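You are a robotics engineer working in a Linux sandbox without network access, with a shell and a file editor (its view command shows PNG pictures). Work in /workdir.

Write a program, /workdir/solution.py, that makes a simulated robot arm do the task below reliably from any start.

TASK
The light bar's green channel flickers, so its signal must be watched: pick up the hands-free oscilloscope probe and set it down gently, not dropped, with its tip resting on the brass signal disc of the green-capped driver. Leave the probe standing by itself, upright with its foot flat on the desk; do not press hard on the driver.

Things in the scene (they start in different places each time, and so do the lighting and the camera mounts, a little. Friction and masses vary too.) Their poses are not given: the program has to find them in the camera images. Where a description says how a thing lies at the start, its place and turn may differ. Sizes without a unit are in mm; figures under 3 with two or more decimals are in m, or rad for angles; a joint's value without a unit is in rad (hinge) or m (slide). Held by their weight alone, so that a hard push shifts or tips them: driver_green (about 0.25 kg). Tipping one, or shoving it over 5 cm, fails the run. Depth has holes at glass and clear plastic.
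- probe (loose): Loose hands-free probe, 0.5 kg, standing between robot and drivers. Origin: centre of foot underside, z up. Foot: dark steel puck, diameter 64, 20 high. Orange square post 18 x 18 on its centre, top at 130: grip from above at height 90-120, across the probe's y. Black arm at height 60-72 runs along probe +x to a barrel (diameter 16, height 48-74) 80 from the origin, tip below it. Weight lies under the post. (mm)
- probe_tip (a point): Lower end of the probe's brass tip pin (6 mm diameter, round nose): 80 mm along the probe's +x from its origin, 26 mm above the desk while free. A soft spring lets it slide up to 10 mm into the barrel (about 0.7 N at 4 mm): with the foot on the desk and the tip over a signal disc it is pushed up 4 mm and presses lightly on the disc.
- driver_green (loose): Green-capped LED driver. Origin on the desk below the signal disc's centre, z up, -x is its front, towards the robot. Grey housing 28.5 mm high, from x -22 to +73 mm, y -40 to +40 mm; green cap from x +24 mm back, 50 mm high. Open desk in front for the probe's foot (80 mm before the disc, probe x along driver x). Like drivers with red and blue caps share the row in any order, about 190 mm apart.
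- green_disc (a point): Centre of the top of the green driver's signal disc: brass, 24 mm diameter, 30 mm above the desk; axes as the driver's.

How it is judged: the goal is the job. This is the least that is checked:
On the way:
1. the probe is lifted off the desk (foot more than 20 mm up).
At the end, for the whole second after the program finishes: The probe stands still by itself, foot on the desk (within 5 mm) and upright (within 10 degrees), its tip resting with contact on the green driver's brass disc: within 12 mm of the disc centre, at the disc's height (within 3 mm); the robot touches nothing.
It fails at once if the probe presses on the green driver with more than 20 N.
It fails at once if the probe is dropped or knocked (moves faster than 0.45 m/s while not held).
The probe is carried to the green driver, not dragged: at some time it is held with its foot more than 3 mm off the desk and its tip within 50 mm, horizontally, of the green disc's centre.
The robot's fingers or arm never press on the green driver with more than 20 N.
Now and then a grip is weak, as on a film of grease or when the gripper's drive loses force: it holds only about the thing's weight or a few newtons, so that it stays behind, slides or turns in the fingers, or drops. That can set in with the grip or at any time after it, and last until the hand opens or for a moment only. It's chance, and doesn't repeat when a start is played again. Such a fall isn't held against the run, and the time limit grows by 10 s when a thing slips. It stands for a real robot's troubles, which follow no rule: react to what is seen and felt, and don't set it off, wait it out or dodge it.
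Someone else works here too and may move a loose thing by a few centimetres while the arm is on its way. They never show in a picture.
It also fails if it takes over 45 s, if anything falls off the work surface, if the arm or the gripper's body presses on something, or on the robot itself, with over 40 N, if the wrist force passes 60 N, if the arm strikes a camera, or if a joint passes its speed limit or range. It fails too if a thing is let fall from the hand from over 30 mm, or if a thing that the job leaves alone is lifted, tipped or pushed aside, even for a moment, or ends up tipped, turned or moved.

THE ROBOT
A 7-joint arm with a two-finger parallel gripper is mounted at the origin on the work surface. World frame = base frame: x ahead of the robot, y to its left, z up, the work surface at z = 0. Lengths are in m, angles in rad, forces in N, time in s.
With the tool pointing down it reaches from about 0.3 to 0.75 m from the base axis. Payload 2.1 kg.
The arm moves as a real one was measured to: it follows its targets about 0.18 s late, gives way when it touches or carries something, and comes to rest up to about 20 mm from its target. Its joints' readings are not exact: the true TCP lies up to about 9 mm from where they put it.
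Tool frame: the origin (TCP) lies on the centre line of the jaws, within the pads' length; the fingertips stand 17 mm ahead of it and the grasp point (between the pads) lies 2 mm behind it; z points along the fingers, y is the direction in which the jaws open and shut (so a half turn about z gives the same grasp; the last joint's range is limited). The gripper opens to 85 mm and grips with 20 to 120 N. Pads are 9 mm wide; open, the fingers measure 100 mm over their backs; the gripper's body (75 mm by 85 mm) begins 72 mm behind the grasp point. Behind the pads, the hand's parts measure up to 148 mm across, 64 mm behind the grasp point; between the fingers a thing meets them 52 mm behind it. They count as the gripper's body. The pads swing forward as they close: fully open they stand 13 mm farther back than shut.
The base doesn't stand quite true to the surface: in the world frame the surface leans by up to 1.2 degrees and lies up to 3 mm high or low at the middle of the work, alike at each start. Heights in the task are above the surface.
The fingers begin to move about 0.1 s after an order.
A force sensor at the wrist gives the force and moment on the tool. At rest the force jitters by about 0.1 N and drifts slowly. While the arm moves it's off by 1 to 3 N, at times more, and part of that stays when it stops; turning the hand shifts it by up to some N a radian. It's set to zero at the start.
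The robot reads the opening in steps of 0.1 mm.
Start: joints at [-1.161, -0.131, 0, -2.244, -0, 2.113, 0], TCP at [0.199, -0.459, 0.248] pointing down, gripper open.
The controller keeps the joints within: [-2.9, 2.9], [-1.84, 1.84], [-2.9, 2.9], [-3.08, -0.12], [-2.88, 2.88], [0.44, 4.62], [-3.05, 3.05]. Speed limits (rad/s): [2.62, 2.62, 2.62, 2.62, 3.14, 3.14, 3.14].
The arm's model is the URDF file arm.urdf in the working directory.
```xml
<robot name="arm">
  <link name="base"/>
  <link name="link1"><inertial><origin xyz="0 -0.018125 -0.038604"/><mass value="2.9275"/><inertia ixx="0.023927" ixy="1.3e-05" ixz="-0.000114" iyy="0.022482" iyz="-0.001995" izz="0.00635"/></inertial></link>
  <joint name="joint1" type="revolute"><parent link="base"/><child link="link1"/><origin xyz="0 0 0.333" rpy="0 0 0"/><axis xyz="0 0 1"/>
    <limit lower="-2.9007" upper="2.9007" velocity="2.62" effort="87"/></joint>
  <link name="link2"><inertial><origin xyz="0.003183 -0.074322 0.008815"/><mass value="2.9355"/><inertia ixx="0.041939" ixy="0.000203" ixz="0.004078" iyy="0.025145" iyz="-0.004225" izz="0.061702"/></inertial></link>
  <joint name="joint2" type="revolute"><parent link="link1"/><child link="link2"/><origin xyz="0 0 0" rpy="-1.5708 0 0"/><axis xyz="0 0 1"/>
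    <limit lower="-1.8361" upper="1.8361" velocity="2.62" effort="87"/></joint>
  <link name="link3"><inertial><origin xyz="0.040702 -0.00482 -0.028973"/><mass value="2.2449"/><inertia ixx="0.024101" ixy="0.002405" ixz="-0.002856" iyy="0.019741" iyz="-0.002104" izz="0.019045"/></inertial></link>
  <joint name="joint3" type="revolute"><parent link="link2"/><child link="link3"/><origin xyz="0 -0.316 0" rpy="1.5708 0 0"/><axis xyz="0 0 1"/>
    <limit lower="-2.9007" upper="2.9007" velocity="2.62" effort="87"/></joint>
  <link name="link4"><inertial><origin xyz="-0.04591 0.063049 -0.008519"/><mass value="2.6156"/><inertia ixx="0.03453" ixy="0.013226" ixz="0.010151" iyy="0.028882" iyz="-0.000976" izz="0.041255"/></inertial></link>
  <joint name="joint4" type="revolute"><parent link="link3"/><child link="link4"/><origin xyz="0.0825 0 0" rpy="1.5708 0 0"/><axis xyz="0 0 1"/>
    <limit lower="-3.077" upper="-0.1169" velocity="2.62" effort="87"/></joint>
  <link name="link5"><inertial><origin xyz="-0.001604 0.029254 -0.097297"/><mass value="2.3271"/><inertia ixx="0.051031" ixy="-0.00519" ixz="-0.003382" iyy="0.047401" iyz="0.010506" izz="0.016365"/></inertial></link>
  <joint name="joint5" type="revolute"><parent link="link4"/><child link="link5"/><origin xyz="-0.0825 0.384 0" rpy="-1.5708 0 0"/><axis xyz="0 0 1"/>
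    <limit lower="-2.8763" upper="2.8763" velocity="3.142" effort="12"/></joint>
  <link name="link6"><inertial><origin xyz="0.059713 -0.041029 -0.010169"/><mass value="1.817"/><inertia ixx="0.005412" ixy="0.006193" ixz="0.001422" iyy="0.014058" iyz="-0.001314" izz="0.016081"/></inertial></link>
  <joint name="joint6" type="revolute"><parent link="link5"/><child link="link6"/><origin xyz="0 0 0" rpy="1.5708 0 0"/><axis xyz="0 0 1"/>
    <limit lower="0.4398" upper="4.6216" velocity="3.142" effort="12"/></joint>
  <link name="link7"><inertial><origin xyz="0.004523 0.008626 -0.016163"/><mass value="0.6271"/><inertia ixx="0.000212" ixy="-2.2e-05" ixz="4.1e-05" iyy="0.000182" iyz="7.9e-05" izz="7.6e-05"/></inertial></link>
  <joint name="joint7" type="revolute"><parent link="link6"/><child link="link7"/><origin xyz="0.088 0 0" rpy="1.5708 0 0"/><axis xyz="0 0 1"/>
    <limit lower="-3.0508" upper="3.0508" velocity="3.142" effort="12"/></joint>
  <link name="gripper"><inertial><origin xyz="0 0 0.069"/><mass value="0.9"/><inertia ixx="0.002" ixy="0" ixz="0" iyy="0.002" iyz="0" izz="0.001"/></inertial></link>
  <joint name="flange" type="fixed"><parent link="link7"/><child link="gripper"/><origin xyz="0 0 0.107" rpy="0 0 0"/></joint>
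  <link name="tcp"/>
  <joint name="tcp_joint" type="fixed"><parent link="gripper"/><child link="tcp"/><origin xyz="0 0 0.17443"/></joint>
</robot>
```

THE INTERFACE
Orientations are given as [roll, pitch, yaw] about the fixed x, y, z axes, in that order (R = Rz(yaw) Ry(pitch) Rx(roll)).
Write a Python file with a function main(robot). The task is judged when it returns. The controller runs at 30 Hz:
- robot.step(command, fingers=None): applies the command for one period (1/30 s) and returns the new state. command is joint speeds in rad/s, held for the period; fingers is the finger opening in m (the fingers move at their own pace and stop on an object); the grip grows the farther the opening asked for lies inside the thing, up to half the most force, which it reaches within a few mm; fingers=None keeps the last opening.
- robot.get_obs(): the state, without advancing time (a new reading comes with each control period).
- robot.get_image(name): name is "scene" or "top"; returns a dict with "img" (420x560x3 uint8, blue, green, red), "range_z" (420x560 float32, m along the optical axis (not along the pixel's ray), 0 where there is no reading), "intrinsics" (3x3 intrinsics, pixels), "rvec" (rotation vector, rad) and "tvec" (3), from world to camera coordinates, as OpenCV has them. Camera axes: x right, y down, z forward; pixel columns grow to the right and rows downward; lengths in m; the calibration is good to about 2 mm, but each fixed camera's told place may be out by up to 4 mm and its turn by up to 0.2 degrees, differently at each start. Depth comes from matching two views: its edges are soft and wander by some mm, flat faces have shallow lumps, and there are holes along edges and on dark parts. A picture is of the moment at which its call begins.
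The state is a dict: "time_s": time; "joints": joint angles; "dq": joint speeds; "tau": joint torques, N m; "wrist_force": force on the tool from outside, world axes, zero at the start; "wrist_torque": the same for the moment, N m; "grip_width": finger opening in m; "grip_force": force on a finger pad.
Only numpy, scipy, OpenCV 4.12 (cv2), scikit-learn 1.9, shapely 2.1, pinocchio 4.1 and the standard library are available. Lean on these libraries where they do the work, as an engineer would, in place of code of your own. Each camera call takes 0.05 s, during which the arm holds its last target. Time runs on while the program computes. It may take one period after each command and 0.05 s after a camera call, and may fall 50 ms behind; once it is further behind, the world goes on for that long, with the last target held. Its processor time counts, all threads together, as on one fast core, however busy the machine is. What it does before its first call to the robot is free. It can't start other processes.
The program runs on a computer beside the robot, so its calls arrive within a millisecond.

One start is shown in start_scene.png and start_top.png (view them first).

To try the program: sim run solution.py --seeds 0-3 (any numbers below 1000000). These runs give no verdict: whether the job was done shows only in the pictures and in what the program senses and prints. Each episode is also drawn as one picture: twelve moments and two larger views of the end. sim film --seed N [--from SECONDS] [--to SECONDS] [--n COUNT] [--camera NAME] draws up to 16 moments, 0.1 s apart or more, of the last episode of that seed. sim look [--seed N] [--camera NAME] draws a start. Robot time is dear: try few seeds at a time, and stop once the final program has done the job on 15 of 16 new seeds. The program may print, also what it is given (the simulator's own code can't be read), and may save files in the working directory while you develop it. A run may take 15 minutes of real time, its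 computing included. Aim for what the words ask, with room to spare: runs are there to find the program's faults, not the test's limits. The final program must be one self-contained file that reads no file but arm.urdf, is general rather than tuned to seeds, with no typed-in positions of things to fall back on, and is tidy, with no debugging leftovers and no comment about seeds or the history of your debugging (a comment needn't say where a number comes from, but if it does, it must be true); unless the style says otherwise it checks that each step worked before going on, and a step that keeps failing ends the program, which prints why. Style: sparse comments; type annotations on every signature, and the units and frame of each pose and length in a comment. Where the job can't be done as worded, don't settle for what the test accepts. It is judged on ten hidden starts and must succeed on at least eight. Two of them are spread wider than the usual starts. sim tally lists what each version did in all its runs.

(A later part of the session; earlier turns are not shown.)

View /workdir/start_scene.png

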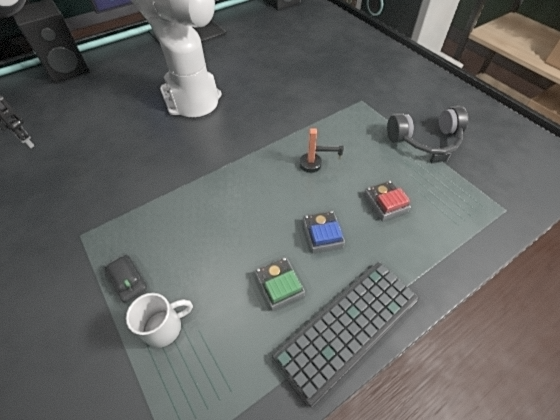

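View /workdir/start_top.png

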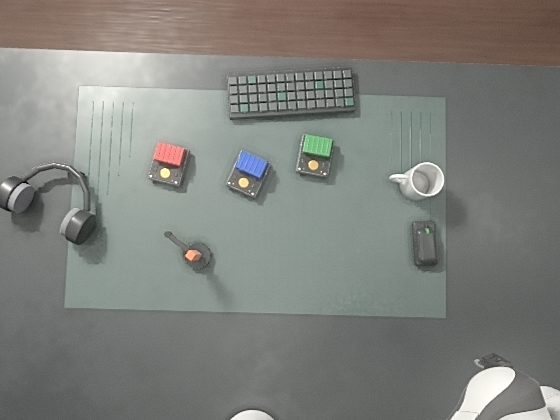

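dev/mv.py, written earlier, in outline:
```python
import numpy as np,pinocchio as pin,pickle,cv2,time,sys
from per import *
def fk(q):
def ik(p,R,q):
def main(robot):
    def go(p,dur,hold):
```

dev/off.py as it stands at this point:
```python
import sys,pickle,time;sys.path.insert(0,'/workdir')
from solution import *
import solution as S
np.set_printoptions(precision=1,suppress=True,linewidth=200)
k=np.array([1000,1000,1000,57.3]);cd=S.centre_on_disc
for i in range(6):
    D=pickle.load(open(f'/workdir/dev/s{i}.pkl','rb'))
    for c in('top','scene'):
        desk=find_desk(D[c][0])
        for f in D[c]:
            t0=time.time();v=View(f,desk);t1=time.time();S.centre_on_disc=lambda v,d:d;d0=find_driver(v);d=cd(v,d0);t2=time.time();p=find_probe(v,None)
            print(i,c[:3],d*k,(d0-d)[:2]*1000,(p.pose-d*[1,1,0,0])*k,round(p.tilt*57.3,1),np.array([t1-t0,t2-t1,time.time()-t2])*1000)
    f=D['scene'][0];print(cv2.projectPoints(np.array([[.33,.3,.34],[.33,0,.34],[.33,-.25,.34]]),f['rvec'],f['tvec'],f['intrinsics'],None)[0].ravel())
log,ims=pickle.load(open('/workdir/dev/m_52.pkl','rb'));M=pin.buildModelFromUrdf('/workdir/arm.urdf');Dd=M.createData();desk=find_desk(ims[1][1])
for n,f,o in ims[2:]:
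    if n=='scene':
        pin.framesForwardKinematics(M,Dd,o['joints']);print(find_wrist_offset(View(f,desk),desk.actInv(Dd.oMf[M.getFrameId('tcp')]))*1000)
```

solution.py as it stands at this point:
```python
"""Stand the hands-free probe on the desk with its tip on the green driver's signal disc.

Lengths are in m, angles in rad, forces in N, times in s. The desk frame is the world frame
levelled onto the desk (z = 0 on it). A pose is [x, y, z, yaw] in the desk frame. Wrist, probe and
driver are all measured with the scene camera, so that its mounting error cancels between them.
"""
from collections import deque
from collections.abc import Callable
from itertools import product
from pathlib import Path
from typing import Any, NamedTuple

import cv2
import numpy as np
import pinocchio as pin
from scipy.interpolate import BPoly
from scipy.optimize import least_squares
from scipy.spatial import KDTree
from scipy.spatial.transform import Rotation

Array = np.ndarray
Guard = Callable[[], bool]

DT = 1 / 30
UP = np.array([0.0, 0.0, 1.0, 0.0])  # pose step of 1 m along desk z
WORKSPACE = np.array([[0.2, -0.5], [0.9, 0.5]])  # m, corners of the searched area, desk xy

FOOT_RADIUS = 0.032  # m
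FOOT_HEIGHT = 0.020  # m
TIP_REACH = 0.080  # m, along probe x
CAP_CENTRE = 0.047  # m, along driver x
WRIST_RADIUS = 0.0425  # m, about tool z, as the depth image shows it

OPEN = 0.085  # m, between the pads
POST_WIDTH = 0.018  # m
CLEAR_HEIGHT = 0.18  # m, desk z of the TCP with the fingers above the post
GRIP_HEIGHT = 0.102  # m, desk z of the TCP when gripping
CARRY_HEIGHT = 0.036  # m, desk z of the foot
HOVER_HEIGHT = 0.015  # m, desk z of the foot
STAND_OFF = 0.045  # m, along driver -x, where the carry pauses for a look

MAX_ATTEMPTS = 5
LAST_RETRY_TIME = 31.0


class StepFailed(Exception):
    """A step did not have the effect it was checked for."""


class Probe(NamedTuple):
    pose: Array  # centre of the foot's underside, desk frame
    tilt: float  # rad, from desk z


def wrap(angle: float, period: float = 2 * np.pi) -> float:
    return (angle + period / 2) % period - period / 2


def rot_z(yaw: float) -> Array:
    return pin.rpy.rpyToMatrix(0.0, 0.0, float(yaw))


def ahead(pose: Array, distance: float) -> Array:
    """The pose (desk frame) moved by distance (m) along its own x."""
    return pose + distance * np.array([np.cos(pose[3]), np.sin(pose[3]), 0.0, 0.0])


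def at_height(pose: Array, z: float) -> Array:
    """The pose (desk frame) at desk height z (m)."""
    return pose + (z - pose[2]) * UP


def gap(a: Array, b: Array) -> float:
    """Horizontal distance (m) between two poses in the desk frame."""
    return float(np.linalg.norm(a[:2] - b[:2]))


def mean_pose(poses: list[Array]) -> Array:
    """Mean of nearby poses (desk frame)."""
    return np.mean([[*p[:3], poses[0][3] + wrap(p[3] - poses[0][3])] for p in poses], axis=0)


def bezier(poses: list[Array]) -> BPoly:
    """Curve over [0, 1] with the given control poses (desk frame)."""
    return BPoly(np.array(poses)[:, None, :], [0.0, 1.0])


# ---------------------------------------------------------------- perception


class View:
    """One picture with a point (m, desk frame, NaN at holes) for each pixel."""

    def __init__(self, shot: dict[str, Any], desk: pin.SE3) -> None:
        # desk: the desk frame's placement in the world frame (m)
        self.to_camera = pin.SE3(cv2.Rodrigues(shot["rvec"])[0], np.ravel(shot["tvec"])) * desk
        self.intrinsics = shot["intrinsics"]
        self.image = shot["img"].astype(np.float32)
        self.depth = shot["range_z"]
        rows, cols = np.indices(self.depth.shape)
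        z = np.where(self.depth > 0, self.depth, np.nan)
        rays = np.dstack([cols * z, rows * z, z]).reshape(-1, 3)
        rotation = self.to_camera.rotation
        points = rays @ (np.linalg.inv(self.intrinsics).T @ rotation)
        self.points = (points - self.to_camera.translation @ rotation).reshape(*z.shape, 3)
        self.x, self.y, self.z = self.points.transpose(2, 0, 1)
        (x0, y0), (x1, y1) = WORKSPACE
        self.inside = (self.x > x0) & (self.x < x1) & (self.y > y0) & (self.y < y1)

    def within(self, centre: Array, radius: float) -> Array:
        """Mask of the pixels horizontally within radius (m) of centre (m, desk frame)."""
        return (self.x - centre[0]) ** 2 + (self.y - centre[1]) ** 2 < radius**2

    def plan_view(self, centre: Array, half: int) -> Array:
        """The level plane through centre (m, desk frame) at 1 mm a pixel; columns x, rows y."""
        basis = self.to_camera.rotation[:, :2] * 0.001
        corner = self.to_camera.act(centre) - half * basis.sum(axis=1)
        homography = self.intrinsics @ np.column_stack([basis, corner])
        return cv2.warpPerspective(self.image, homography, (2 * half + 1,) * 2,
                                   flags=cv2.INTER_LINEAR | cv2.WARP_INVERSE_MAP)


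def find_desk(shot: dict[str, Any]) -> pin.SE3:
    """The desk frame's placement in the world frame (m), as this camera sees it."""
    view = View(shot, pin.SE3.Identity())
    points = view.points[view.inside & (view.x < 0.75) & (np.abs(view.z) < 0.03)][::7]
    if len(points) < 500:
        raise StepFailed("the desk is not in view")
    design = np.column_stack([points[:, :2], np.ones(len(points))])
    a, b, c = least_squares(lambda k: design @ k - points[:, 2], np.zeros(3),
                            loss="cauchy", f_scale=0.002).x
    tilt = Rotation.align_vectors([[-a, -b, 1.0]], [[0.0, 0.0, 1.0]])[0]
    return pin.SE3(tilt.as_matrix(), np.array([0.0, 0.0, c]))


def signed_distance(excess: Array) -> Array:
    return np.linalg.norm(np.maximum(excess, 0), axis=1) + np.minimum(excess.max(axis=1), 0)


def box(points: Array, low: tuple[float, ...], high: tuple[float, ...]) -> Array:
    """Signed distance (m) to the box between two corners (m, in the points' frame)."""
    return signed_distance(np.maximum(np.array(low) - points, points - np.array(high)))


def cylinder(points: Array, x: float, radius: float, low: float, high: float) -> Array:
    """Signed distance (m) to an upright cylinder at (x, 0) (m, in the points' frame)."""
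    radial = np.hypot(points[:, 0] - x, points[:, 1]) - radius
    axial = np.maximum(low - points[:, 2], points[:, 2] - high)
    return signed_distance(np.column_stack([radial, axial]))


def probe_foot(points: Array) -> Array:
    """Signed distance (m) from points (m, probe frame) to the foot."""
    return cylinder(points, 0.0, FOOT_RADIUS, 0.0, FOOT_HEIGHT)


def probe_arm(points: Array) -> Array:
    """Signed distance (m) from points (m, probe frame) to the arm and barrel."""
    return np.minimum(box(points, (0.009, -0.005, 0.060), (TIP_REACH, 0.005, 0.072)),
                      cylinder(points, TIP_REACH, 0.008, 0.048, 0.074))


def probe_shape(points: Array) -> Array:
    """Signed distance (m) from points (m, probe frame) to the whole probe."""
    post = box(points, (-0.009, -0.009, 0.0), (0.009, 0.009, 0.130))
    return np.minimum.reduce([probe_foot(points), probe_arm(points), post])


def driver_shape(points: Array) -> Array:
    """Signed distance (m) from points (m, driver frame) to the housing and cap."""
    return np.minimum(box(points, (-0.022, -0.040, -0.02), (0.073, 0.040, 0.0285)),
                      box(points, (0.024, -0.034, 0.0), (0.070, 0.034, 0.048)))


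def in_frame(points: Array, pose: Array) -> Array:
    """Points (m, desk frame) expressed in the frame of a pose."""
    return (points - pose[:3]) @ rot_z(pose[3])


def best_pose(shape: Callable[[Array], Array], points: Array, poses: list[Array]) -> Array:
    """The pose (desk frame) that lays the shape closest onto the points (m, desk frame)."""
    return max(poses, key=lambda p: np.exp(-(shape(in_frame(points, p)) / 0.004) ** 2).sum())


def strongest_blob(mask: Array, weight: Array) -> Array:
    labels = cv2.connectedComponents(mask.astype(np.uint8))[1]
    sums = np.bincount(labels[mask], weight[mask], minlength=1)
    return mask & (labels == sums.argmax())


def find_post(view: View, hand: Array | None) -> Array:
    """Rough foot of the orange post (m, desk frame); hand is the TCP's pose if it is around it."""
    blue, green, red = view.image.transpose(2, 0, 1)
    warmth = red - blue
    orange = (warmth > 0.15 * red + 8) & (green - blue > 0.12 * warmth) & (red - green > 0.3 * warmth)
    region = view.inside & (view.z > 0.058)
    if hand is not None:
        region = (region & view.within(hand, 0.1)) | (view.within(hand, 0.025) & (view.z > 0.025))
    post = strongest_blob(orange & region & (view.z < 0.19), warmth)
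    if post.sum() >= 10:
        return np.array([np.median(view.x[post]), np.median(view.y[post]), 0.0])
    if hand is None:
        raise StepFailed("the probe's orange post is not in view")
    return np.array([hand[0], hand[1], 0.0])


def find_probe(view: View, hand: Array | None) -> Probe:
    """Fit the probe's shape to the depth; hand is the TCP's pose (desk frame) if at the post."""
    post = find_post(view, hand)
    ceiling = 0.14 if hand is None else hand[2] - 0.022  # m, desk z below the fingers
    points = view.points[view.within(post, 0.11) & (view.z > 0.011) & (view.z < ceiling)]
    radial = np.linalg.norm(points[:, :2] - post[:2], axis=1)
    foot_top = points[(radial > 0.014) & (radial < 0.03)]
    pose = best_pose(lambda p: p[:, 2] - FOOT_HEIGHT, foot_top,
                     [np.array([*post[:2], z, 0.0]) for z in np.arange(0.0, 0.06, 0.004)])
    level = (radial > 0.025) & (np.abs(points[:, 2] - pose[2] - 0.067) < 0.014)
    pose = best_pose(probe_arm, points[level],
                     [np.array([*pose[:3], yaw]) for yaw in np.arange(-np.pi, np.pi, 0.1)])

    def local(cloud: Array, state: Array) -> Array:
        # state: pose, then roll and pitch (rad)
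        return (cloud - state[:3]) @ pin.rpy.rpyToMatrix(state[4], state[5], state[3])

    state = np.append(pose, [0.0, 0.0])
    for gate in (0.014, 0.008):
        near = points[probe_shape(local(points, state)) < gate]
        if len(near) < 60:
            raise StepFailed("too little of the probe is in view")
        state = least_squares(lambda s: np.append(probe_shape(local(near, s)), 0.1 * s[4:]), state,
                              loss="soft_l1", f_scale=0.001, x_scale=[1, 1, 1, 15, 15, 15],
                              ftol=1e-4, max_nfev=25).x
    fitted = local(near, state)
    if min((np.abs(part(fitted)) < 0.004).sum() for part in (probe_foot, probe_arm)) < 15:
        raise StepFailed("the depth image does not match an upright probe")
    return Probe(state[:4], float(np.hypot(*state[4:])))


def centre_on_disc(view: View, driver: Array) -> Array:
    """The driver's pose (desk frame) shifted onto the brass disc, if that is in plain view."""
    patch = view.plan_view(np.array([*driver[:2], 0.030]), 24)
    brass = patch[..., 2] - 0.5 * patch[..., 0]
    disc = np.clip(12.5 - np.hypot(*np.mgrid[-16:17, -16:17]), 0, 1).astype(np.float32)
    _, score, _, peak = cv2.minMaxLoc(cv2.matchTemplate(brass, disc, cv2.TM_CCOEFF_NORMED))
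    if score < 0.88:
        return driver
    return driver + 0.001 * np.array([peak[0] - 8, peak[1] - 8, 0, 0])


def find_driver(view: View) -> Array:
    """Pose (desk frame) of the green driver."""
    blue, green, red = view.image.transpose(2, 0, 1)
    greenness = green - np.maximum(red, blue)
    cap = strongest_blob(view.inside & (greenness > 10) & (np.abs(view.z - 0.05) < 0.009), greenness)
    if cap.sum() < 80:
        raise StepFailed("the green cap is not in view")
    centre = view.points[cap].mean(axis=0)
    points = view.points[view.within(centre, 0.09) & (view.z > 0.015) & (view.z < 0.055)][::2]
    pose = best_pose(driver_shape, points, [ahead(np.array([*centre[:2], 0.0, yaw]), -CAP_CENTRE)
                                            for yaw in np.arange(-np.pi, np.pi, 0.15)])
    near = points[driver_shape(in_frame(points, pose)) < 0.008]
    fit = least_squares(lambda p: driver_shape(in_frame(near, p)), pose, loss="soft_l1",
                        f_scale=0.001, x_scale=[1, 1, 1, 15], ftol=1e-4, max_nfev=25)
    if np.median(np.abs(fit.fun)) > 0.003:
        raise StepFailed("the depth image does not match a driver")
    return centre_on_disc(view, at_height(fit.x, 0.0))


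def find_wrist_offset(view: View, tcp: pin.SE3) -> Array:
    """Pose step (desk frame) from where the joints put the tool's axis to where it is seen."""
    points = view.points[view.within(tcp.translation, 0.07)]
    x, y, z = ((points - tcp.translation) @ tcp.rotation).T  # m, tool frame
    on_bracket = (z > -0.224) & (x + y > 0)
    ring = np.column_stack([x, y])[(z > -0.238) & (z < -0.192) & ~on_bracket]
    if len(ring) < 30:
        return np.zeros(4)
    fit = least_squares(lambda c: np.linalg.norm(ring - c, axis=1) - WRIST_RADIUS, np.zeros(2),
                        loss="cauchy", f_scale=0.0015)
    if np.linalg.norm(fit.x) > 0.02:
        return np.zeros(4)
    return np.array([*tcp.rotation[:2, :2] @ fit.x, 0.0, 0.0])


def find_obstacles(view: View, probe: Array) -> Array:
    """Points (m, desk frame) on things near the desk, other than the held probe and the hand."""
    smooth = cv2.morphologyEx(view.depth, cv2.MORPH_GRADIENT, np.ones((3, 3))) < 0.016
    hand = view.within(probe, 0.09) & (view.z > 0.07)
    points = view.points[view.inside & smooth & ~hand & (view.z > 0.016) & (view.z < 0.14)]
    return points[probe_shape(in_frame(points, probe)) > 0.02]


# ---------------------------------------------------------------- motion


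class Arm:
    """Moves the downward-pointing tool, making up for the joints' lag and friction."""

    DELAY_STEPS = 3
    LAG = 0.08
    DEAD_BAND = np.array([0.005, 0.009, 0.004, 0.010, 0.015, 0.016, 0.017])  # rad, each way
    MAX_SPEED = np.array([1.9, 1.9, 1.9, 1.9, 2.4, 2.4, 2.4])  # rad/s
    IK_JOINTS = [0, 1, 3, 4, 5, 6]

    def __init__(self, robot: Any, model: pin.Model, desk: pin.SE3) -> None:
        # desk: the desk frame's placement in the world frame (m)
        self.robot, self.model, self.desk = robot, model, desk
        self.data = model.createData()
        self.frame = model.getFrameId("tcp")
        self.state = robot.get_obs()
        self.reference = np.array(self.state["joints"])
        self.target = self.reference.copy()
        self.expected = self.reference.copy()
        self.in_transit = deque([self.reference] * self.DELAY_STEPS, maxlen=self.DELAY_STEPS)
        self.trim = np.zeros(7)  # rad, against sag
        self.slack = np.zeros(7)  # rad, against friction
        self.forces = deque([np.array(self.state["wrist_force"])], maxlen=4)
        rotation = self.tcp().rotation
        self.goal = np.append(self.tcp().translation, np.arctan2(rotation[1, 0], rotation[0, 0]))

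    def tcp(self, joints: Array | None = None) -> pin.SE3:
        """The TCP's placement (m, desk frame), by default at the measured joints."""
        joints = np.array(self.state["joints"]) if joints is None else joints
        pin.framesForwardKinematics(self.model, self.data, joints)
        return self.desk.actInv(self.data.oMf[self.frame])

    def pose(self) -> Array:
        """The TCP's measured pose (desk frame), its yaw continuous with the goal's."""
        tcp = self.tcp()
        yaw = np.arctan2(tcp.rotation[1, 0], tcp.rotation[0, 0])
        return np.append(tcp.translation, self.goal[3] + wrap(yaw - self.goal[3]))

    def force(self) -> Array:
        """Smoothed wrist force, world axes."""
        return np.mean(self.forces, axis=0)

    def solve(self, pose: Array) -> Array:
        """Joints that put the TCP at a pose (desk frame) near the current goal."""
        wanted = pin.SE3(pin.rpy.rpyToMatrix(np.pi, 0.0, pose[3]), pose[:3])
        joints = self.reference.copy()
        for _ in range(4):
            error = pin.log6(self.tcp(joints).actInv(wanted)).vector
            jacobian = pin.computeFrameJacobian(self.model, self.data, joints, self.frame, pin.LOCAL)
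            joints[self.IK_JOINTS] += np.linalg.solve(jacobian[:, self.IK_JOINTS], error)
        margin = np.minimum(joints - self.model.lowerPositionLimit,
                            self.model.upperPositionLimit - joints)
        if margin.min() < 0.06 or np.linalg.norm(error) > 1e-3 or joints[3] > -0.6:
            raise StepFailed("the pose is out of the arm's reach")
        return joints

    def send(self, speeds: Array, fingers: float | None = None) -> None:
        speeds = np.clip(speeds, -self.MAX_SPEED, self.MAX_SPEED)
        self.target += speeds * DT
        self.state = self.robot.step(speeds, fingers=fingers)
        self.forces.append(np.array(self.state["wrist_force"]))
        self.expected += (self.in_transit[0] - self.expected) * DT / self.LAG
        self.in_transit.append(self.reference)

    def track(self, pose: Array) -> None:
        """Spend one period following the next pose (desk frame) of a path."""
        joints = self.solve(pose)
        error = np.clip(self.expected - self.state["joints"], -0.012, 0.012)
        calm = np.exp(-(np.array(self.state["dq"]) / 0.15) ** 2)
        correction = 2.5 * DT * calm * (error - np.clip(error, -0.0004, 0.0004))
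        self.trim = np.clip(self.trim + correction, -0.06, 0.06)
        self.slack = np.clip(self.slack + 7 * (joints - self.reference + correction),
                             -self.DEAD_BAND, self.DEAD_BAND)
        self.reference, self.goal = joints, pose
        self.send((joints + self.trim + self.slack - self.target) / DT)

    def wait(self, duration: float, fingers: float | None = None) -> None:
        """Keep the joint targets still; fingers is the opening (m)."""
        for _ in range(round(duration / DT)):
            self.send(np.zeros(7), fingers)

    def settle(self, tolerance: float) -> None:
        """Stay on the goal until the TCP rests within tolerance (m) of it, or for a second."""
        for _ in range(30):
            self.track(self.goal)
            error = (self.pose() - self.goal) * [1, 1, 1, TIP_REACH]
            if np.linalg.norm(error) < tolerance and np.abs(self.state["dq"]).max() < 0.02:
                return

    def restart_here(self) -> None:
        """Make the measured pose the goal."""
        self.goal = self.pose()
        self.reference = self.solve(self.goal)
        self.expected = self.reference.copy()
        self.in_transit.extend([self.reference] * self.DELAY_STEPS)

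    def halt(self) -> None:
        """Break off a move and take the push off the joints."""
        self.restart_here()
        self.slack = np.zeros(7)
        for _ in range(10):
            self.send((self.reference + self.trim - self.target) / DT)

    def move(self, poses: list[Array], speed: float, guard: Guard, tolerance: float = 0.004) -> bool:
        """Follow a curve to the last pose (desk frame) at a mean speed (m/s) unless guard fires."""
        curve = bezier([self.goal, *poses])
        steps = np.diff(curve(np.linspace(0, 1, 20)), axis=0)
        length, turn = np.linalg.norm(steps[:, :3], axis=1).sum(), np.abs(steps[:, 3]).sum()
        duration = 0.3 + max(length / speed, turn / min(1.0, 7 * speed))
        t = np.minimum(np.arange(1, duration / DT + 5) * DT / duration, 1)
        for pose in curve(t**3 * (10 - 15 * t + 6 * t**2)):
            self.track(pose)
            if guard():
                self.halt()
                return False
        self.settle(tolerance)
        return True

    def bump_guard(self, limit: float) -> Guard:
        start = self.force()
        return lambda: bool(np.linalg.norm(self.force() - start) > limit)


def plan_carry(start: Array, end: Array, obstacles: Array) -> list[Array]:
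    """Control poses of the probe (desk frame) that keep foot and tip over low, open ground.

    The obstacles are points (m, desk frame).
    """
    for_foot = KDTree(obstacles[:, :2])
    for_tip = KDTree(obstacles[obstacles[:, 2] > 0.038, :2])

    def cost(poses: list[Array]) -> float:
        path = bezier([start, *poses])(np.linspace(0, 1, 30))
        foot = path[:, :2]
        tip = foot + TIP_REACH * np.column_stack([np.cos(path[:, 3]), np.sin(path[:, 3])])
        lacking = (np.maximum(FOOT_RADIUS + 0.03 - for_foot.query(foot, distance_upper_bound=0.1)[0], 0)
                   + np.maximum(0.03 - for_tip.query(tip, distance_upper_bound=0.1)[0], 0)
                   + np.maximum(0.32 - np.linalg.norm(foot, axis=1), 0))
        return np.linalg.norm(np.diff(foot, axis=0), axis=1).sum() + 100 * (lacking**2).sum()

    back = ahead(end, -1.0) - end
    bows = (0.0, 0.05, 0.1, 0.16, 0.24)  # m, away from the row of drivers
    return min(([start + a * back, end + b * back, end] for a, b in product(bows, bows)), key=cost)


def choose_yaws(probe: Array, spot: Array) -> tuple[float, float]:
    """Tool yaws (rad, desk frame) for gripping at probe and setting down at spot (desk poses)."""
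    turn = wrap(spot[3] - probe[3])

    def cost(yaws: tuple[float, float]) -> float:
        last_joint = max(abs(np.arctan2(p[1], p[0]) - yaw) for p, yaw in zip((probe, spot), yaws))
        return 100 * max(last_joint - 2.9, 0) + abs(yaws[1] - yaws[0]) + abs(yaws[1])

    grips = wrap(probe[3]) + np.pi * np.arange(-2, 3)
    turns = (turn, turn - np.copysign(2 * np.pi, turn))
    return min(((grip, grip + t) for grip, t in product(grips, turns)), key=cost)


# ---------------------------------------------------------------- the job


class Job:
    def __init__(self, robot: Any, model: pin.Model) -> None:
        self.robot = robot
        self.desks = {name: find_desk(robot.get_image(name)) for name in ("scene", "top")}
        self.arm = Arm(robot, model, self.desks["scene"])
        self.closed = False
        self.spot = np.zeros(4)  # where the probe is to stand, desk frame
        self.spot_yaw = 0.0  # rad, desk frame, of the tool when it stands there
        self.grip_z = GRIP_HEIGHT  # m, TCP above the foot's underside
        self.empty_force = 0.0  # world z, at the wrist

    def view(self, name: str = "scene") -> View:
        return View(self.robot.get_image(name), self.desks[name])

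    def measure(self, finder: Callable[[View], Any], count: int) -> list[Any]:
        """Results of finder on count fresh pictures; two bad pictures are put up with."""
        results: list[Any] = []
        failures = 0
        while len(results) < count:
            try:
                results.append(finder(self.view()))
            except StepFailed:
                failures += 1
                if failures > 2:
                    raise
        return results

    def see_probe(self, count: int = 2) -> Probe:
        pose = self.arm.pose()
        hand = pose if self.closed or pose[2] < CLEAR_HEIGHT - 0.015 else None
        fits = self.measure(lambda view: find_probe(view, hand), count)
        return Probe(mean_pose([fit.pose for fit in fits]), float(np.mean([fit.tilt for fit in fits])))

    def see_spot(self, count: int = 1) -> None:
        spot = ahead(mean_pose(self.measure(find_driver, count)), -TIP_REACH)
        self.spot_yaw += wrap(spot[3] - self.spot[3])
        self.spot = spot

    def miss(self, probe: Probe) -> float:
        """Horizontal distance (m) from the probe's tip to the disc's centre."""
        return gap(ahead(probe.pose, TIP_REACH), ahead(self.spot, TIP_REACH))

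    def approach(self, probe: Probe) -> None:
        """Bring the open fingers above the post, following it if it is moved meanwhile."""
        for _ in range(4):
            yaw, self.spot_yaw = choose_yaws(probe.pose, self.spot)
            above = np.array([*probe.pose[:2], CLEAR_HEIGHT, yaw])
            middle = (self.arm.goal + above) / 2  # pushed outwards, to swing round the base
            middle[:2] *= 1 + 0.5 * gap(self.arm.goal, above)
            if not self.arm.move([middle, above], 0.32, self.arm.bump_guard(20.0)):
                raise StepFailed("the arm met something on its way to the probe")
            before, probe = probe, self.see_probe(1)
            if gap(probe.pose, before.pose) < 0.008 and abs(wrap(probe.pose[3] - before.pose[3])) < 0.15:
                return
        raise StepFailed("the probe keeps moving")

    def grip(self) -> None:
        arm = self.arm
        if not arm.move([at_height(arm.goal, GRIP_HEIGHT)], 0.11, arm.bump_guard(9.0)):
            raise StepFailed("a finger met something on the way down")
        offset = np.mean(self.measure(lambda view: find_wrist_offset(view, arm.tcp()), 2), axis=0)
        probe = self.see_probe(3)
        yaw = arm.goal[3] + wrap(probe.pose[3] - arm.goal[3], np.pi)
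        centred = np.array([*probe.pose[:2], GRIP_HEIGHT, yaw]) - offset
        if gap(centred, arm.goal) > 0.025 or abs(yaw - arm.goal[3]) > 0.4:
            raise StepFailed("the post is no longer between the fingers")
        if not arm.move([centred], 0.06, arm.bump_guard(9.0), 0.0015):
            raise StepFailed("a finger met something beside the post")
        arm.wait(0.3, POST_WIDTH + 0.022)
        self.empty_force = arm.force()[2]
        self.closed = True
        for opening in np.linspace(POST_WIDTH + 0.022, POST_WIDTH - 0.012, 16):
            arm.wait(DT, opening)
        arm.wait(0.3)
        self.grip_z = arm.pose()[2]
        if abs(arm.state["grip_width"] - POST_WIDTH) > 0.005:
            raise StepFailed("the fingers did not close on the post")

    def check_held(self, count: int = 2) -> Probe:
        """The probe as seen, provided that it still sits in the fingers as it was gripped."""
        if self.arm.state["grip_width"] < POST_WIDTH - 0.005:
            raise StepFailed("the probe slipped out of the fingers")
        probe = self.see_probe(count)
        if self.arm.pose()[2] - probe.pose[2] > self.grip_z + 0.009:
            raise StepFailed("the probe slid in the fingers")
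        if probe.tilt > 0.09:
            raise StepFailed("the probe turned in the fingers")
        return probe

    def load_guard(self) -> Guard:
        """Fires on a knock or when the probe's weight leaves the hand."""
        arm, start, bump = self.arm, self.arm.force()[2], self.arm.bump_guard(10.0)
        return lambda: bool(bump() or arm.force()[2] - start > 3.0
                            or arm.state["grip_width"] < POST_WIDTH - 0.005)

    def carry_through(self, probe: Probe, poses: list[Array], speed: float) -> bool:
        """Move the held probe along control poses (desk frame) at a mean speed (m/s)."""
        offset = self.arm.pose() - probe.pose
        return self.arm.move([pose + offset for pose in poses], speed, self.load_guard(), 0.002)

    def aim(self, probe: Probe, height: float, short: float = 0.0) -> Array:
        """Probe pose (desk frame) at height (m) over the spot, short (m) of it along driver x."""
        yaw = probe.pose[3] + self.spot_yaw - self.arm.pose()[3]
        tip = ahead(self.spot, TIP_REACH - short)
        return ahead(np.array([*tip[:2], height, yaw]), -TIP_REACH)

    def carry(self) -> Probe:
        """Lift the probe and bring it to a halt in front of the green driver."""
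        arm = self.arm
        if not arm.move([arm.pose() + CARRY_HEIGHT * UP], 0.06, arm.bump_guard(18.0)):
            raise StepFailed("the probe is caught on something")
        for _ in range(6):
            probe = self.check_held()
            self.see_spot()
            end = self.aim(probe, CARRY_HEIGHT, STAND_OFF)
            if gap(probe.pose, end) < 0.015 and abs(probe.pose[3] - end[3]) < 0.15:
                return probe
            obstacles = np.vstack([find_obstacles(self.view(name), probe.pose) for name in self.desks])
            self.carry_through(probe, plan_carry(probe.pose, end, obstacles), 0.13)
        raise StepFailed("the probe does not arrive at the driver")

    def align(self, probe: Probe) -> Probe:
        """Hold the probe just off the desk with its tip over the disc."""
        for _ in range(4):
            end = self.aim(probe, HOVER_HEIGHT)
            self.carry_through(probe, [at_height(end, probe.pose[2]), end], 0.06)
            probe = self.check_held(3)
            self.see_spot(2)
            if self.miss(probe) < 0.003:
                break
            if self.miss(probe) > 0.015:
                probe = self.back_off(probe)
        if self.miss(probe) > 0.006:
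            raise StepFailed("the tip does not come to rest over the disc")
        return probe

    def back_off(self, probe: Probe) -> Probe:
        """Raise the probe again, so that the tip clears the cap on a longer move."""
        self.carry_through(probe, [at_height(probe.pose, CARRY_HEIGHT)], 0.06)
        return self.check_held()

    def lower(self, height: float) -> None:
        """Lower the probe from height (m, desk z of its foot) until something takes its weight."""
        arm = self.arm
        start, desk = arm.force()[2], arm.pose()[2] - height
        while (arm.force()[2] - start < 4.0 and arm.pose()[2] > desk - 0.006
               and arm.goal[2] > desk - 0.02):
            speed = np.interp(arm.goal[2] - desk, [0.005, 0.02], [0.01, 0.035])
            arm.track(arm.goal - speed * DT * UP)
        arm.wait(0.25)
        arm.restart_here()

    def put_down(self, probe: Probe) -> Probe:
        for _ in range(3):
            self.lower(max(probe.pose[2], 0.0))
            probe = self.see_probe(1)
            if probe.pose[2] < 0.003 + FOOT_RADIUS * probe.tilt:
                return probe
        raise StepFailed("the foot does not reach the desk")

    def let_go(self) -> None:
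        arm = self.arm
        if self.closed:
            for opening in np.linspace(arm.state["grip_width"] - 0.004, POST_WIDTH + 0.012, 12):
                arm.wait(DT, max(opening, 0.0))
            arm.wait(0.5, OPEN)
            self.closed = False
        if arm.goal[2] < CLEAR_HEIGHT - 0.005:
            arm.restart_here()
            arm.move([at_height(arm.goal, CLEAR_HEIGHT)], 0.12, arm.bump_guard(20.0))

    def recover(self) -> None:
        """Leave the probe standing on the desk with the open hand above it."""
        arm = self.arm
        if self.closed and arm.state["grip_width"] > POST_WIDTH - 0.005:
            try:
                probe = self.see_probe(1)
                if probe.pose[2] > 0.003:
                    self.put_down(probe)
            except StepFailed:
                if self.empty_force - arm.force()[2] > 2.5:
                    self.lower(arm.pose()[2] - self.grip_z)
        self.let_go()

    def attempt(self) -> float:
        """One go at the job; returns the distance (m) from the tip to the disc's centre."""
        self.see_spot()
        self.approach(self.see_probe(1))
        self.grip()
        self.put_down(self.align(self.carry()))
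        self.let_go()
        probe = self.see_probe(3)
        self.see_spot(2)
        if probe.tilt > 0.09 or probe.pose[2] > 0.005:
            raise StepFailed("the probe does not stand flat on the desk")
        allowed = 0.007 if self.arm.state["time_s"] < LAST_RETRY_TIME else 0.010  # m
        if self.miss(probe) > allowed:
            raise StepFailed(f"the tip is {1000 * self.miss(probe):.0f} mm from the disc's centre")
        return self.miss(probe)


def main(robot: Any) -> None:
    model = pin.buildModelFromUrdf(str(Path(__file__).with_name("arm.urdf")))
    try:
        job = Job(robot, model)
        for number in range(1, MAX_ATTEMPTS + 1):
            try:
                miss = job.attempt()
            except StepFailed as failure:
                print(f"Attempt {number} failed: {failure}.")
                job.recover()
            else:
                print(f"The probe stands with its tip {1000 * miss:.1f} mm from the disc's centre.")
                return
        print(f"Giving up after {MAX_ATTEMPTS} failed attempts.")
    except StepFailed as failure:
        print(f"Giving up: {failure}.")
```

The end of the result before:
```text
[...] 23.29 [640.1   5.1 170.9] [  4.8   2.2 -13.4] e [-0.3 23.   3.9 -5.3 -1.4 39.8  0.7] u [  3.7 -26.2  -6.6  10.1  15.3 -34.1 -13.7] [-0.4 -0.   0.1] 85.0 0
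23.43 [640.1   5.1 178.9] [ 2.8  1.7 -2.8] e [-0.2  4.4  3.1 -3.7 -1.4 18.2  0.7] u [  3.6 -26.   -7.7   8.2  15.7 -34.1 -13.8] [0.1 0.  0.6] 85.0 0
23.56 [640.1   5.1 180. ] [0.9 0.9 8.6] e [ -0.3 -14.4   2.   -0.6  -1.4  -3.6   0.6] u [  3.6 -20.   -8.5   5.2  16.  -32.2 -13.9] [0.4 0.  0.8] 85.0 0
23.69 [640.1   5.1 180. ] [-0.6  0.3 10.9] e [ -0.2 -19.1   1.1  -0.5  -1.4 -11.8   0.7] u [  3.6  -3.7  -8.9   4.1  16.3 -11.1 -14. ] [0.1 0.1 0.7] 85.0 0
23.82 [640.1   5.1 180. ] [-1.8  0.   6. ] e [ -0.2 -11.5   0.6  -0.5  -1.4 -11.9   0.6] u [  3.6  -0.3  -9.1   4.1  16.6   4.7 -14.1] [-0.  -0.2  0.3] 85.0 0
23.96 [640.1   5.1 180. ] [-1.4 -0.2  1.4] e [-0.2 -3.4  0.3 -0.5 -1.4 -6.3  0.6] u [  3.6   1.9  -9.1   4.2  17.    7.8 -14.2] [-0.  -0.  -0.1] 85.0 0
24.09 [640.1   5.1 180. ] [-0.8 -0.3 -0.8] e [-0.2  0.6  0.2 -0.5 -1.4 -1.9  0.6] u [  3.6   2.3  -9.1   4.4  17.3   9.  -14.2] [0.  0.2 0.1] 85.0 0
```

```bash
cd /workdir/dev; cat > id2.py <<'E'
from mv import *
np.set_printoptions(precision=3,suppress=True,linewidth=220)
data=[]
for f in('r2.pkl','r3.pkl','m_52.pkl'):
    log,_=pickle.load(open(f,'rb'));g=lambda k:np.array([l[0][k] for l in log]);t,Q,V,T,W=g('time_s'),g('joints'),g('dq'),g('tau'),g('wrist_force');U=np.array([l[2 if f[0]=='r' else 1] for l in log])
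    for i in range(6,len(t)-1):
        if t[i+1]-t[i-5]>.21:continue
        held=log[i][0]['grip_force']>1
        if held and W[i,2]>-4:continue
        a=(V[i+1]-V[i-1])*15;J=pin.computeFrameJacobian(M,D,Q[i],F,pin.LOCAL_WORLD_ALIGNED).copy()
        G=pin.computeGeneralizedGravity(M,D,Q[i]).copy();dyn=pin.rnea(M,D,Q[i],V[i],a)-G
        data.append((U[i-5:i+1][::-1]-Q[i],V[i],a,J,T[i]-G,dyn,held,G))
def rows(d,off,dly):
    E,v,a,J,T,dyn,held,G=d;e=E[int(dly)]*(1-dly%1)+E[int(dly)+1]*(dly%1)
    Jp=J[:3]+np.cross(J[3:].T,[0,0,off]).T;A=Jp.T@Jp;B=J[3:].T@J[3:]
    X=np.c_[A@e,B@e,np.diag(e),-A@v,-B@v,-np.diag(v),-np.diag(np.tanh(v/.005)),np.eye(7),-np.diag(a),-J[2]*held]
    return X,dyn,T,abs(v)>.015
for off in(0,.174):
  for dly in(1,1.5,2,2.5,3,3.5):
    R=[rows(d,off,dly) for d in data];X=np.vstack([r[0] for r in R]);y=np.hstack([r[1] for r in R]);T=np.hstack([r[2] for r in R]);m=np.hstack([r[3] for r in R])
    k=list(range(18))+list(range(25,32));c=np.linalg.lstsq(X[:,k],T,rcond=None)[0];print(off,dly,'tau',np.std(X[:,k]@c-T).round(3),c[:18])
    c=np.linalg.lstsq(X[m],y[m],rcond=None)[0];print('    dyn',np.std(X[m]@c-y[m]).round(3),c)
E
python3 id2.py
```

```text
0 1 tau 0.279 [282.629   4.095  48.683  50.086  39.016  15.509  35.199  30.418  15.37   30.495   0.666   7.032   8.553  -1.907   3.839   0.562   4.338   2.109]
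    dyn 0.189 [179.932   4.589  28.67   20.196  20.353  -1.767  14.432  28.819   5.235  22.      0.804   4.042   3.377  -5.484   0.362   1.425   4.275   0.67    0.349   0.534   0.418   0.204   0.407   0.564   0.216   0.24    0.625
   0.214  -0.389  -0.006   0.078   0.005  -0.253  -0.462  -0.1    -0.076  -0.132   0.25    0.056   2.892]
0 1.5 tau 0.243 [298.622   4.97   52.864  51.924  39.053  17.707  34.718  31.376  15.561  28.259   0.725   6.686   8.386   0.961   4.395   0.648   4.092   1.9  ]
    dyn 0.185 [201.906   6.005  39.034  25.835  27.67    1.212  17.026  33.698   6.37   21.363   0.949   4.775   4.112  -4.393   1.085   1.759   4.421   0.711   0.479   0.656   0.517   0.292   0.463   0.677   0.268   0.307   0.752
   0.231  -0.419  -0.005   0.1     0.005  -0.233  -0.406  -0.15   -0.061  -0.132   0.237   0.045   3.313]
0 2 tau 0.232 [309.824   5.44   55.975  53.824  39.511  19.648  34.29   31.942  15.683  25.034   0.7     6.093   8.187   3.672   4.781   0.465   3.715   1.675]
    dyn 0.191 [216.445   6.516  47.64   30.248  33.945   3.237  16.039  36.935   6.301  19.86    0.922   4.894   4.477  -4.027   1.49    1.762   4.253   0.593   0.595   0.751   0.606   0.351   0.45    0.752   0.274   0.367   0.845
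   0.239  -0.434   0.005   0.119   0.003  -0.308  -0.429  -0.305  -0.097  -0.138   0.202   0.02    3.583]
0 2.5 tau 0.255 [316.101   5.513  57.289  55.518  40.074  20.851  34.04   32.278  15.693  20.849   0.61    5.253   7.821   4.818   4.851   0.066   3.234   1.423]
    dyn 0.209 [222.003   6.358  52.059  32.486  35.373   3.777  12.668  37.4     5.667  17.429   0.795   4.338   4.389  -4.929   1.523   1.413   3.728   0.428   0.659   0.79    0.648   0.365   0.393   0.759   0.255   0.4     0.887
   0.243  -0.435   0.018   0.124   0.     -0.422  -0.515  -0.588  -0.172  -0.138   0.149  -0.      3.679]
0 3 tau 0.302 [316.068   5.119  57.165  57.115  40.972  21.35   33.919  32.198  15.735  15.987   0.47    4.273   7.378   5.448   4.667  -0.613   2.654   1.173]
    dyn 0.237 [204.466   5.249  52.368  31.741  31.531   2.951   7.565  33.581   4.302  13.452   0.573   3.37    3.836  -7.474   1.236   0.948   2.835   0.242   0.663   0.756   0.641   0.318   0.286   0.676   0.201   0.399   0.838
   0.229  -0.396   0.032   0.113  -0.002  -0.613  -0.684  -0.941  -0.274  -0.122   0.091  -0.015   3.39 ]
0 3.5 tau 0.349 [313.976   4.719  56.295  58.062  41.462  21.169  33.885  31.966  15.688  10.85    0.342   3.27    6.709   4.481   4.267  -1.342   2.029   0.908]
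    dyn 0.262 [178.801   4.322  49.324  29.637  23.4     2.022   4.418  28.021   3.181   9.231   0.398   2.32    3.161 -10.888   0.946   0.351   1.928   0.116   0.615   0.683   0.595   0.252   0.217   0.556   0.156   0.373   0.75
   0.217  -0.347   0.039   0.091  -0.003  -0.766  -0.848  -1.291  -0.351  -0.101   0.05   -0.021   2.986]
0.174 1 tau 0.198 [364.067  11.438  31.307  28.832  51.637  20.227  35.595  24.565  11.065  42.208   1.897   4.645   5.721  -0.779   4.563   1.812   2.799   1.408]
    dyn 0.149 [257.156   9.383  16.622  13.17   23.351   9.922  13.152  13.909   8.731  31.992   1.579   2.533   2.911  -0.372   2.49    2.669   1.678   1.145   0.344   0.648   0.365   0.495   0.314   0.313   0.388   0.268   0.774
   0.186  -0.481  -0.012  -0.045   0.011  -0.117  -0.247   0.253   0.057   0.02    0.074   0.101   3.46 ]
0.174 1.5 tau 0.12 [388.128  13.197  34.987  28.916  52.812  22.367  35.371  25.124  10.774  39.599   1.963   4.532   5.625   2.871   5.054   2.294   2.551   1.204]
    dyn 0.131 [302.291  12.145  27.219  19.793  34.613  15.961  16.511  16.807  10.607  32.414   1.842   3.552   4.132   2.122   3.634   2.958   1.694   1.216   0.508   0.837   0.497   0.664   0.404   0.396   0.481   0.362   0.976
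   0.204  -0.541  -0.014  -0.051   0.011  -0.045  -0.121   0.261   0.09    0.017   0.064   0.081   4.166]
0.174 2 tau 0.073 [406.259  14.292  37.837  29.448  54.361  24.09   35.162  25.504  10.532  35.633   1.881   4.213   5.597   6.431   5.348   2.542   2.229   1.014]
    dyn 0.128 [341.706  13.781  36.741  25.911  46.147  20.644  17.962  19.182  10.792  31.634   1.861   3.961   5.015   3.934   4.341   2.802   1.603   1.05    0.669   1.009   0.633   0.799   0.457   0.458   0.511   0.454   1.158
   0.214  -0.588  -0.013  -0.052   0.007  -0.086  -0.087   0.126   0.05   -0.002   0.048   0.037   4.759]
0.174 2.5 tau 0.121 [416.967  14.601  39.016  30.386  55.809  24.975  35.079  25.804  10.372  30.279   1.666   3.663   5.525   8.017   5.303   2.419   1.842   0.832]
    dyn 0.147 [370.395  14.358  42.404  29.77   52.352  22.579  17.305  20.164  10.121  29.337   1.698   3.616   5.317   3.905   4.392   2.198   1.363   0.8     0.774   1.112   0.723   0.866   0.465   0.476   0.503   0.519   1.279
   0.223  -0.62   -0.01   -0.055   0.002  -0.183  -0.148  -0.203  -0.054  -0.033   0.022  -0.002   5.161]
0.174 3 tau 0.205 [418.897  14.103  38.964  31.866  57.362  25.017  35.083  25.932  10.416  23.928   1.36    2.991   5.465   8.973   4.986   2.011   1.404   0.673]
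    dyn 0.193 [353.892  12.616  44.259  30.078  49.847  20.024  13.86   18.364   7.879  23.645   1.283   2.77    4.844   0.656   3.615   1.31    0.963   0.472   0.795   1.083   0.742   0.788   0.399   0.423   0.416   0.53    1.241
   0.214  -0.583  -0.003  -0.052  -0.003  -0.415  -0.369  -0.699  -0.217  -0.061   0.003  -0.034   4.916]
0.174 3.5 tau 0.273 [416.923  13.465  38.197  33.04   58.211  24.41   35.12   25.913  10.454  17.137   1.057   2.292   5.223   7.837   4.457   1.369   0.924   0.505]
    dyn 0.233 [318.659  10.742  42.776  28.344  40.723  16.266  10.403  15.297   5.937  17.059   0.909   1.818   4.098  -4.359   2.707   0.22    0.551   0.24    0.744   0.979   0.703   0.658   0.332   0.344   0.335   0.503   1.126
   0.21   -0.523   0.003  -0.052  -0.005  -0.613  -0.603  -1.223  -0.344  -0.083  -0.005  -0.046   4.429]
```

```bash
cd /workdir/dev; cat > id3.py <<'E'
from mv import *
np.set_printoptions(precision=2,suppress=True,linewidth=220)
edges=np.array([-1,-.3,-.1,-.04,-.015,-.005,-.002,.002,.005,.015,.04,.1,.3,1])
print(edges)
for f in('r2.pkl','r3.pkl','m_52.pkl'):
    log,_=pickle.load(open(f,'rb'));g=lambda k:np.array([l[0][k] for l in log]);t,Q,V,T,W=g('time_s'),g('joints'),g('dq'),g('tau'),g('wrist_force');R=[];VV=[];H=[]
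    for i in range(6,len(t)-1):
        if t[i+1]-t[i-1]>.07:continue
        held=log[i][0]['grip_force']>1
        if held and W[i,2]>-4:continue
        a=(V[i+1]-V[i-1])*15;J=pin.computeFrameJacobian(M,D,Q[i],F,pin.LOCAL_WORLD_ALIGNED).copy()
        R.append(T[i]-pin.rnea(M,D,Q[i],V[i],a)-J[2]*5.2*held);VV.append(V[i]);H.append(held)
    R=np.array(R);VV=np.array(VV);print(f)
    for j in range(7):
        b=np.digitize(VV[:,j],edges);print(j,np.array([np.median(R[b==k,j]) if (b==k).sum()>2 else np.nan for k in range(1,len(edges))]),'stuck',np.percentile(R[abs(VV[:,j])<.002,j],[2,98]))
E
python3 id3.py
```

```text
[-1.   -0.3  -0.1  -0.04 -0.01 -0.01 -0.    0.    0.01  0.01  0.04  0.1   0.3   1.  ]
r2.pkl
0 [  nan -1.27 -1.22 -1.15 -1.17 -1.19 -0.7   0.18  0.36  0.32  0.32  0.38  0.58] stuck [-1.27  0.31]
1 [  nan -3.53 -3.44 -3.41 -3.39 -2.99 -2.22 -1.1  -1.1  -1.01 -1.02 -0.84 -0.86] stuck [-3.49 -0.82]
2 [  nan   nan -0.81 -0.82 -0.79  0.13  0.11  0.55  0.58  0.78  0.75   nan   nan] stuck [-0.79  0.69]
3 [-0.06 -0.06 -0.18 -0.16 -0.16 -0.13  0.97  1.71  1.77  1.83  1.97  1.88  1.85] stuck [-0.19  1.84]
4 [  nan   nan   nan -0.98 -0.87 -0.85  0.52  0.79  0.8   0.79   nan   nan   nan] stuck [-0.88  0.83]
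5 [-0.43 -0.45 -0.46 -0.48 -0.47 -0.35  0.33  0.64  0.64  0.66  0.67  0.68  0.72] stuck [-0.48  0.76]
6 [-0.58 -0.52 -0.51 -0.52 -0.51 -0.51 -0.33  0.52  0.51  0.51  0.5   0.5   0.53] stuck [-0.53  0.49]
r3.pkl
0 [-1.18 -1.1  -1.05 -1.01 -1.   -1.03 -0.4   0.49  0.51  0.53  0.5   0.48  0.69] stuck [-1.09  0.53]
1 [-3.53 -3.35 -3.43 -3.19 -3.17 -2.53 -1.59 -0.92 -0.96 -0.86 -1.09 -0.87 -0.74] stuck [-3.23 -0.79]
2 [  nan   nan   nan -0.7  -0.45  0.09 -0.11  0.67  0.69  0.75   nan   nan   nan] stuck [-0.71  0.73]
3 [-0.05 -0.23 -0.37 -0.18 -0.18 -0.07  0.82  1.66  1.86  1.82  1.89  1.96  1.85] stuck [-0.16  1.77]
4 [  nan   nan -0.82 -0.85 -0.83 -0.83  0.61  0.83  0.82  0.81  0.85   nan   nan] stuck [-0.84  0.86]
5 [-0.41 -0.43 -0.49 -0.47 -0.46 -0.37  0.26  0.5   0.66  0.65  0.66  0.66  0.65] stuck [-0.49  0.68]
6 [-0.54 -0.51 -0.51 -0.5  -0.51 -0.51 -0.41  0.52  0.51  0.51  0.5   0.49  0.49] stuck [-0.53  0.51]
m_52.pkl
0 [-1.35 -1.31 -1.28 -1.3    nan   nan  0.17  0.48  0.45  0.43  0.38  0.42  0.64] stuck [-0.91  0.43]
1 [-2.76 -2.96 -3.18 -3.15   nan -2.91 -1.17 -0.62 -0.82 -0.73 -0.7  -0.63 -0.67] stuck [-1.69 -0.6 ]
2 [  nan   nan   nan   nan -1.01  0.14 -0.27  0.67  0.6    nan   nan   nan   nan] stuck [-0.85  0.49]
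3 [-0.04 -0.14 -0.14 -0.15 -0.18   nan  1.42  1.75  1.76  1.81  1.82  1.86  1.88] stuck [0.32 1.86]
4 [ nan  nan  nan  nan  nan  nan 0.17  nan  nan  nan  nan  nan  nan] stuck [-0.24  0.31]
5 [  nan   nan -0.47 -0.47 -0.46 -0.48  0.62  0.65  0.64  0.67  0.67  0.67  0.61] stuck [-0.47  0.69]
6 [-0.51 -0.47 -0.49 -0.51 -0.51 -0.53  0.48  0.51  0.51  0.51  0.48  0.47  0.48] stuck [-0.52  0.55]
```

```bash
cd /workdir; python3 - <<'E'
s=open('solution.py').read()
def rep(a,b,new):
    global s
    i=s.index(a);j=s.index(b,i);s=s[:i]+new+s[j:]
rep('    """Moves the downward','    MAX_SPEED','''    """Moves the downward-pointing tool, offsetting the joint targets against friction and sag.

    The arm acts as springs, at the joints and at the flange, between its targets and its joints.
    """

    JOINT_SPRING = np.diag([40.0, 30.0, 50.0, 25.0, 35.0, 25.0, 10.0])  # N m/rad
    FLANGE_SPRING = np.diag([400.0, 400.0, 400.0, 15.0, 15.0, 15.0])  # N/m, N m/rad
    FRICTION = np.array([0.68, 1.05, 0.62, 0.88, 0.7, 0.5, 0.46])  # N m
''')
rep("        self.expected = self.reference.copy()\n        self.in_transit = deque","        self.forces = deque","""        self.direction = np.zeros(7)  # -1 to 1, the way each joint was last asked to go
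        self.trim = np.zeros(7)  # N m
        self.payload = 0.0  # N
""")
s=s.replace("""        self.frame = model.getFrameId("tcp")
""","""        self.frame, self.flange = model.getFrameId("tcp"), model.getFrameId("gripper")
""")
s=s.replace("""        self.expected += (self.in_transit[0] - self.expected) * DT / self.LAG
        self.in_transit.append(self.reference)
""","")
rep("    def track","    def wait",'''    def springs(self) -> tuple[Array, Array]:
        """Joint stiffness (N m/rad), and joint torques that bear 1 N at the flange (N m)."""
        jacobian = pin.computeFrameJacobian(self.model, self.data, self.reference, self.flange,
                                            pin.LOCAL_WORLD_ALIGNED)
        return self.JOINT_SPRING + jacobian.T @ self.FLANGE_SPRING @ jacobian, jacobian[2]

    def track(self, pose: Array) -> None:
        """Spend one period following the next pose (desk frame) of a path."""
        joints = self.solve(pose)
        self.direction = np.clip(self.direction + (joints - self.reference) / 0.001, -1, 1)
        self.reference, self.goal = joints, pose
        stiffness, lift = self.springs()
        torque = self.FRICTION * self.direction + self.trim + self.payload * lift
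        self.send((joints + np.linalg.solve(stiffness, torque) - self.target) / DT)

''')
rep("    def settle","    def move",'''    def come_to_rest(self) -> None:
        for step in range(24):
            self.track(self.goal)
            if step >= 4 and np.abs(self.state["dq"]).max() < 0.008:
                return

    def settle(self, tolerance: float) -> None:
        """Nudge the stuck joints until the TCP rests within tolerance (m) of the goal."""
        self.come_to_rest()
        for _ in range(3):
            if np.linalg.norm((self.pose() - self.goal) * [1, 1, 1, TIP_REACH]) < tolerance:
                return
            error = self.reference - self.state["joints"]
            error[np.abs(error) < 0.001] = 0.0
            wanted = np.where(error == 0, self.direction, np.sign(error))
            self.trim = np.clip(self.trim + 0.8 * self.springs()[0] @ error, -4.0, 4.0)
            self.direction = wanted
            self.come_to_rest()

    def restart_here(self) -> None:
        """Make the measured pose the goal."""
        self.goal = self.pose()
        self.reference = self.solve(self.goal)

    def halt(self) -> None:
        """Break off a move and take the push off the joints."""
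        self.restart_here()
        self.direction = np.zeros(7)
        self.come_to_rest()

''')
s=s.replace("np.minimum(np.arange(1, duration / DT + 5) * DT / duration, 1)","np.linspace(0, 1, round(duration / DT) + 1)[1:]")
open('solution.py','w').write(s)
E
cat > dev/fake.py <<'E'
import sys;sys.path.insert(0,'/workdir')
from solution import *
np.set_printoptions(precision=1,suppress=True,linewidth=200)
M=pin.buildModelFromUrdf('/workdir/arm.urdf');D=M.createData();FL=M.getFrameId('gripper')
class Fake:
    def __init__(s,seed):
        g=np.random.default_rng(seed);s.g=g
        s.q=np.array([-1.161,-.131,0,-2.244,0,2.113,0]);s.v=np.zeros(7);s.U=[s.q.copy()]*3;s.t=0;s.w=0
        s.F=np.array([.78,1.2,.75,1,.82,.56,.51])*g.uniform(.85,1.15,7);s.b=np.array([.45,1.16,.2,-.59,0,-.05,0])*g.uniform(.5,1.5,7);s.f=np.zeros(7);s.tr=[]
    def get_obs(s):return dict(joints=s.q.copy(),dq=s.v+s.g.normal(0,.0006,7),wrist_force=np.zeros(3),time_s=s.t)
    def step(s,c,fingers=None):
        s.U.append(s.U[-1]+c*DT);h=DT/8
        J=pin.computeFrameJacobian(M,D,s.q,FL,pin.LOCAL_WORLD_ALIGNED);K=Arm.JOINT_SPRING+J.T@Arm.FLANGE_SPRING@J;B=np.diag([4,6,5,5,3,2,1.])+J.T@np.diag([37,37,37,2,2,2])@J
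        m=pin.crba(M,D,s.q);m=np.triu(m)+np.triu(m,1).T+.1*np.eye(7);A=np.linalg.inv(m+h*B)
        for k in range(8):
            u=s.U[-4 if len(s.U)>3 else 0]+(s.U[-3]-s.U[-4 if len(s.U)>3 else 0])*(k+1)/8
            v=A@(m@s.v+h*(K@(u-s.q)+s.b-J[2]*s.w+s.f))
            for _ in range(6):
                for j in range(7):
                    n=np.clip(s.f[j]-v[j]/(h*A[j,j]),-s.F[j],s.F[j]);v+=h*A[:,j]*(n-s.f[j]);s.f[j]=n
            s.v=v;s.q=s.q+h*v
        s.t+=DT;return s.get_obs()
if __name__=='__main__':
  tot=[]
  for seed in range(6):
    r=Fake(seed);a=Arm(r,M,pin.SE3.Identity());g=r.g;no=lambda:False;out=[]
    def mv(p,sp,tol):
        t=r.t;a.move([np.array(p,float)],sp,no,tol);e=(a.pose()-a.goal)*1000;p0=a.pose();a.wait(.2);out.append('%.1fs %.1f(%.1f)'%(r.t-t-.2,np.linalg.norm(e[:3]),np.linalg.norm(a.pose()-p0)*1000))
    p=np.array([g.uniform(.38,.5),g.uniform(-.2,.2),.18,g.uniform(-1.5,1.5)]);q=np.array([g.uniform(.48,.65),g.uniform(-.2,.2),.138,g.uniform(-.3,.3)])
    mv(p,.32,.006);mv(at_height(p,.102),.11,.006);mv(at_height(p,.102)+[*g.normal(0,.003,2),0,.01],.06,.002);r.w=5.3;a.payload=5
    mv(at_height(a.goal,.138),.06,.006);mv(ahead(q,-.045),.13,.006);mv(at_height(q,.117),.06,.002);mv(a.goal+[*g.normal(0,.003,2),0,0],.06,.002)
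    p0=a.pose();d=[]
    for i in range(50):a.track(a.goal-.012*DT*UP);d.append(gap(a.pose(),p0))
    print(*out,'drift %.1f'%(max(d)*1000),sep=' | ')
E
python3 dev/fake.py
```

```text
2.9s 0.5(0.4) | 1.2s 4.8(0.0) | 0.8s 0.8(0.1) | 1.1s 1.7(0.0) | 2.0s 1.5(0.1) | 1.4s 1.7(0.5) | 0.5s 0.8(0.1) | drift 1.4
3.2s 5.0(0.3) | 1.7s 1.9(0.0) | 0.5s 1.7(0.6) | 1.1s 2.4(0.0) | 2.2s 0.6(0.2) | 1.5s 0.4(0.2) | 0.7s 1.4(0.2) | drift 1.4
2.6s 5.2(0.4) | 1.7s 4.5(0.0) | 1.0s 1.0(0.1) | 1.1s 2.6(0.0) | 1.5s 1.1(0.2) | 1.4s 1.0(0.3) | 0.6s 0.3(0.1) | drift 0.6
2.7s 3.3(0.7) | 1.2s 4.7(0.0) | 0.6s 1.9(0.0) | 1.1s 2.3(0.0) | 1.6s 1.1(0.4) | 1.8s 0.5(0.6) | 0.7s 1.0(0.1) | drift 0.6
3.0s 1.2(0.8) | 1.2s 4.8(0.0) | 0.6s 1.5(0.1) | 1.1s 1.8(0.0) | 1.8s 2.1(0.2) | 1.7s 0.6(0.4) | 0.6s 1.1(0.1) | drift 1.7
2.5s 4.2(0.2) | 1.7s 3.0(0.0) | 1.2s 0.9(0.1) | 1.1s 0.8(0.0) | 1.8s 2.3(0.2) | 1.8s 1.2(0.2) | 0.5s 1.1(0.0) | drift 1.4
```

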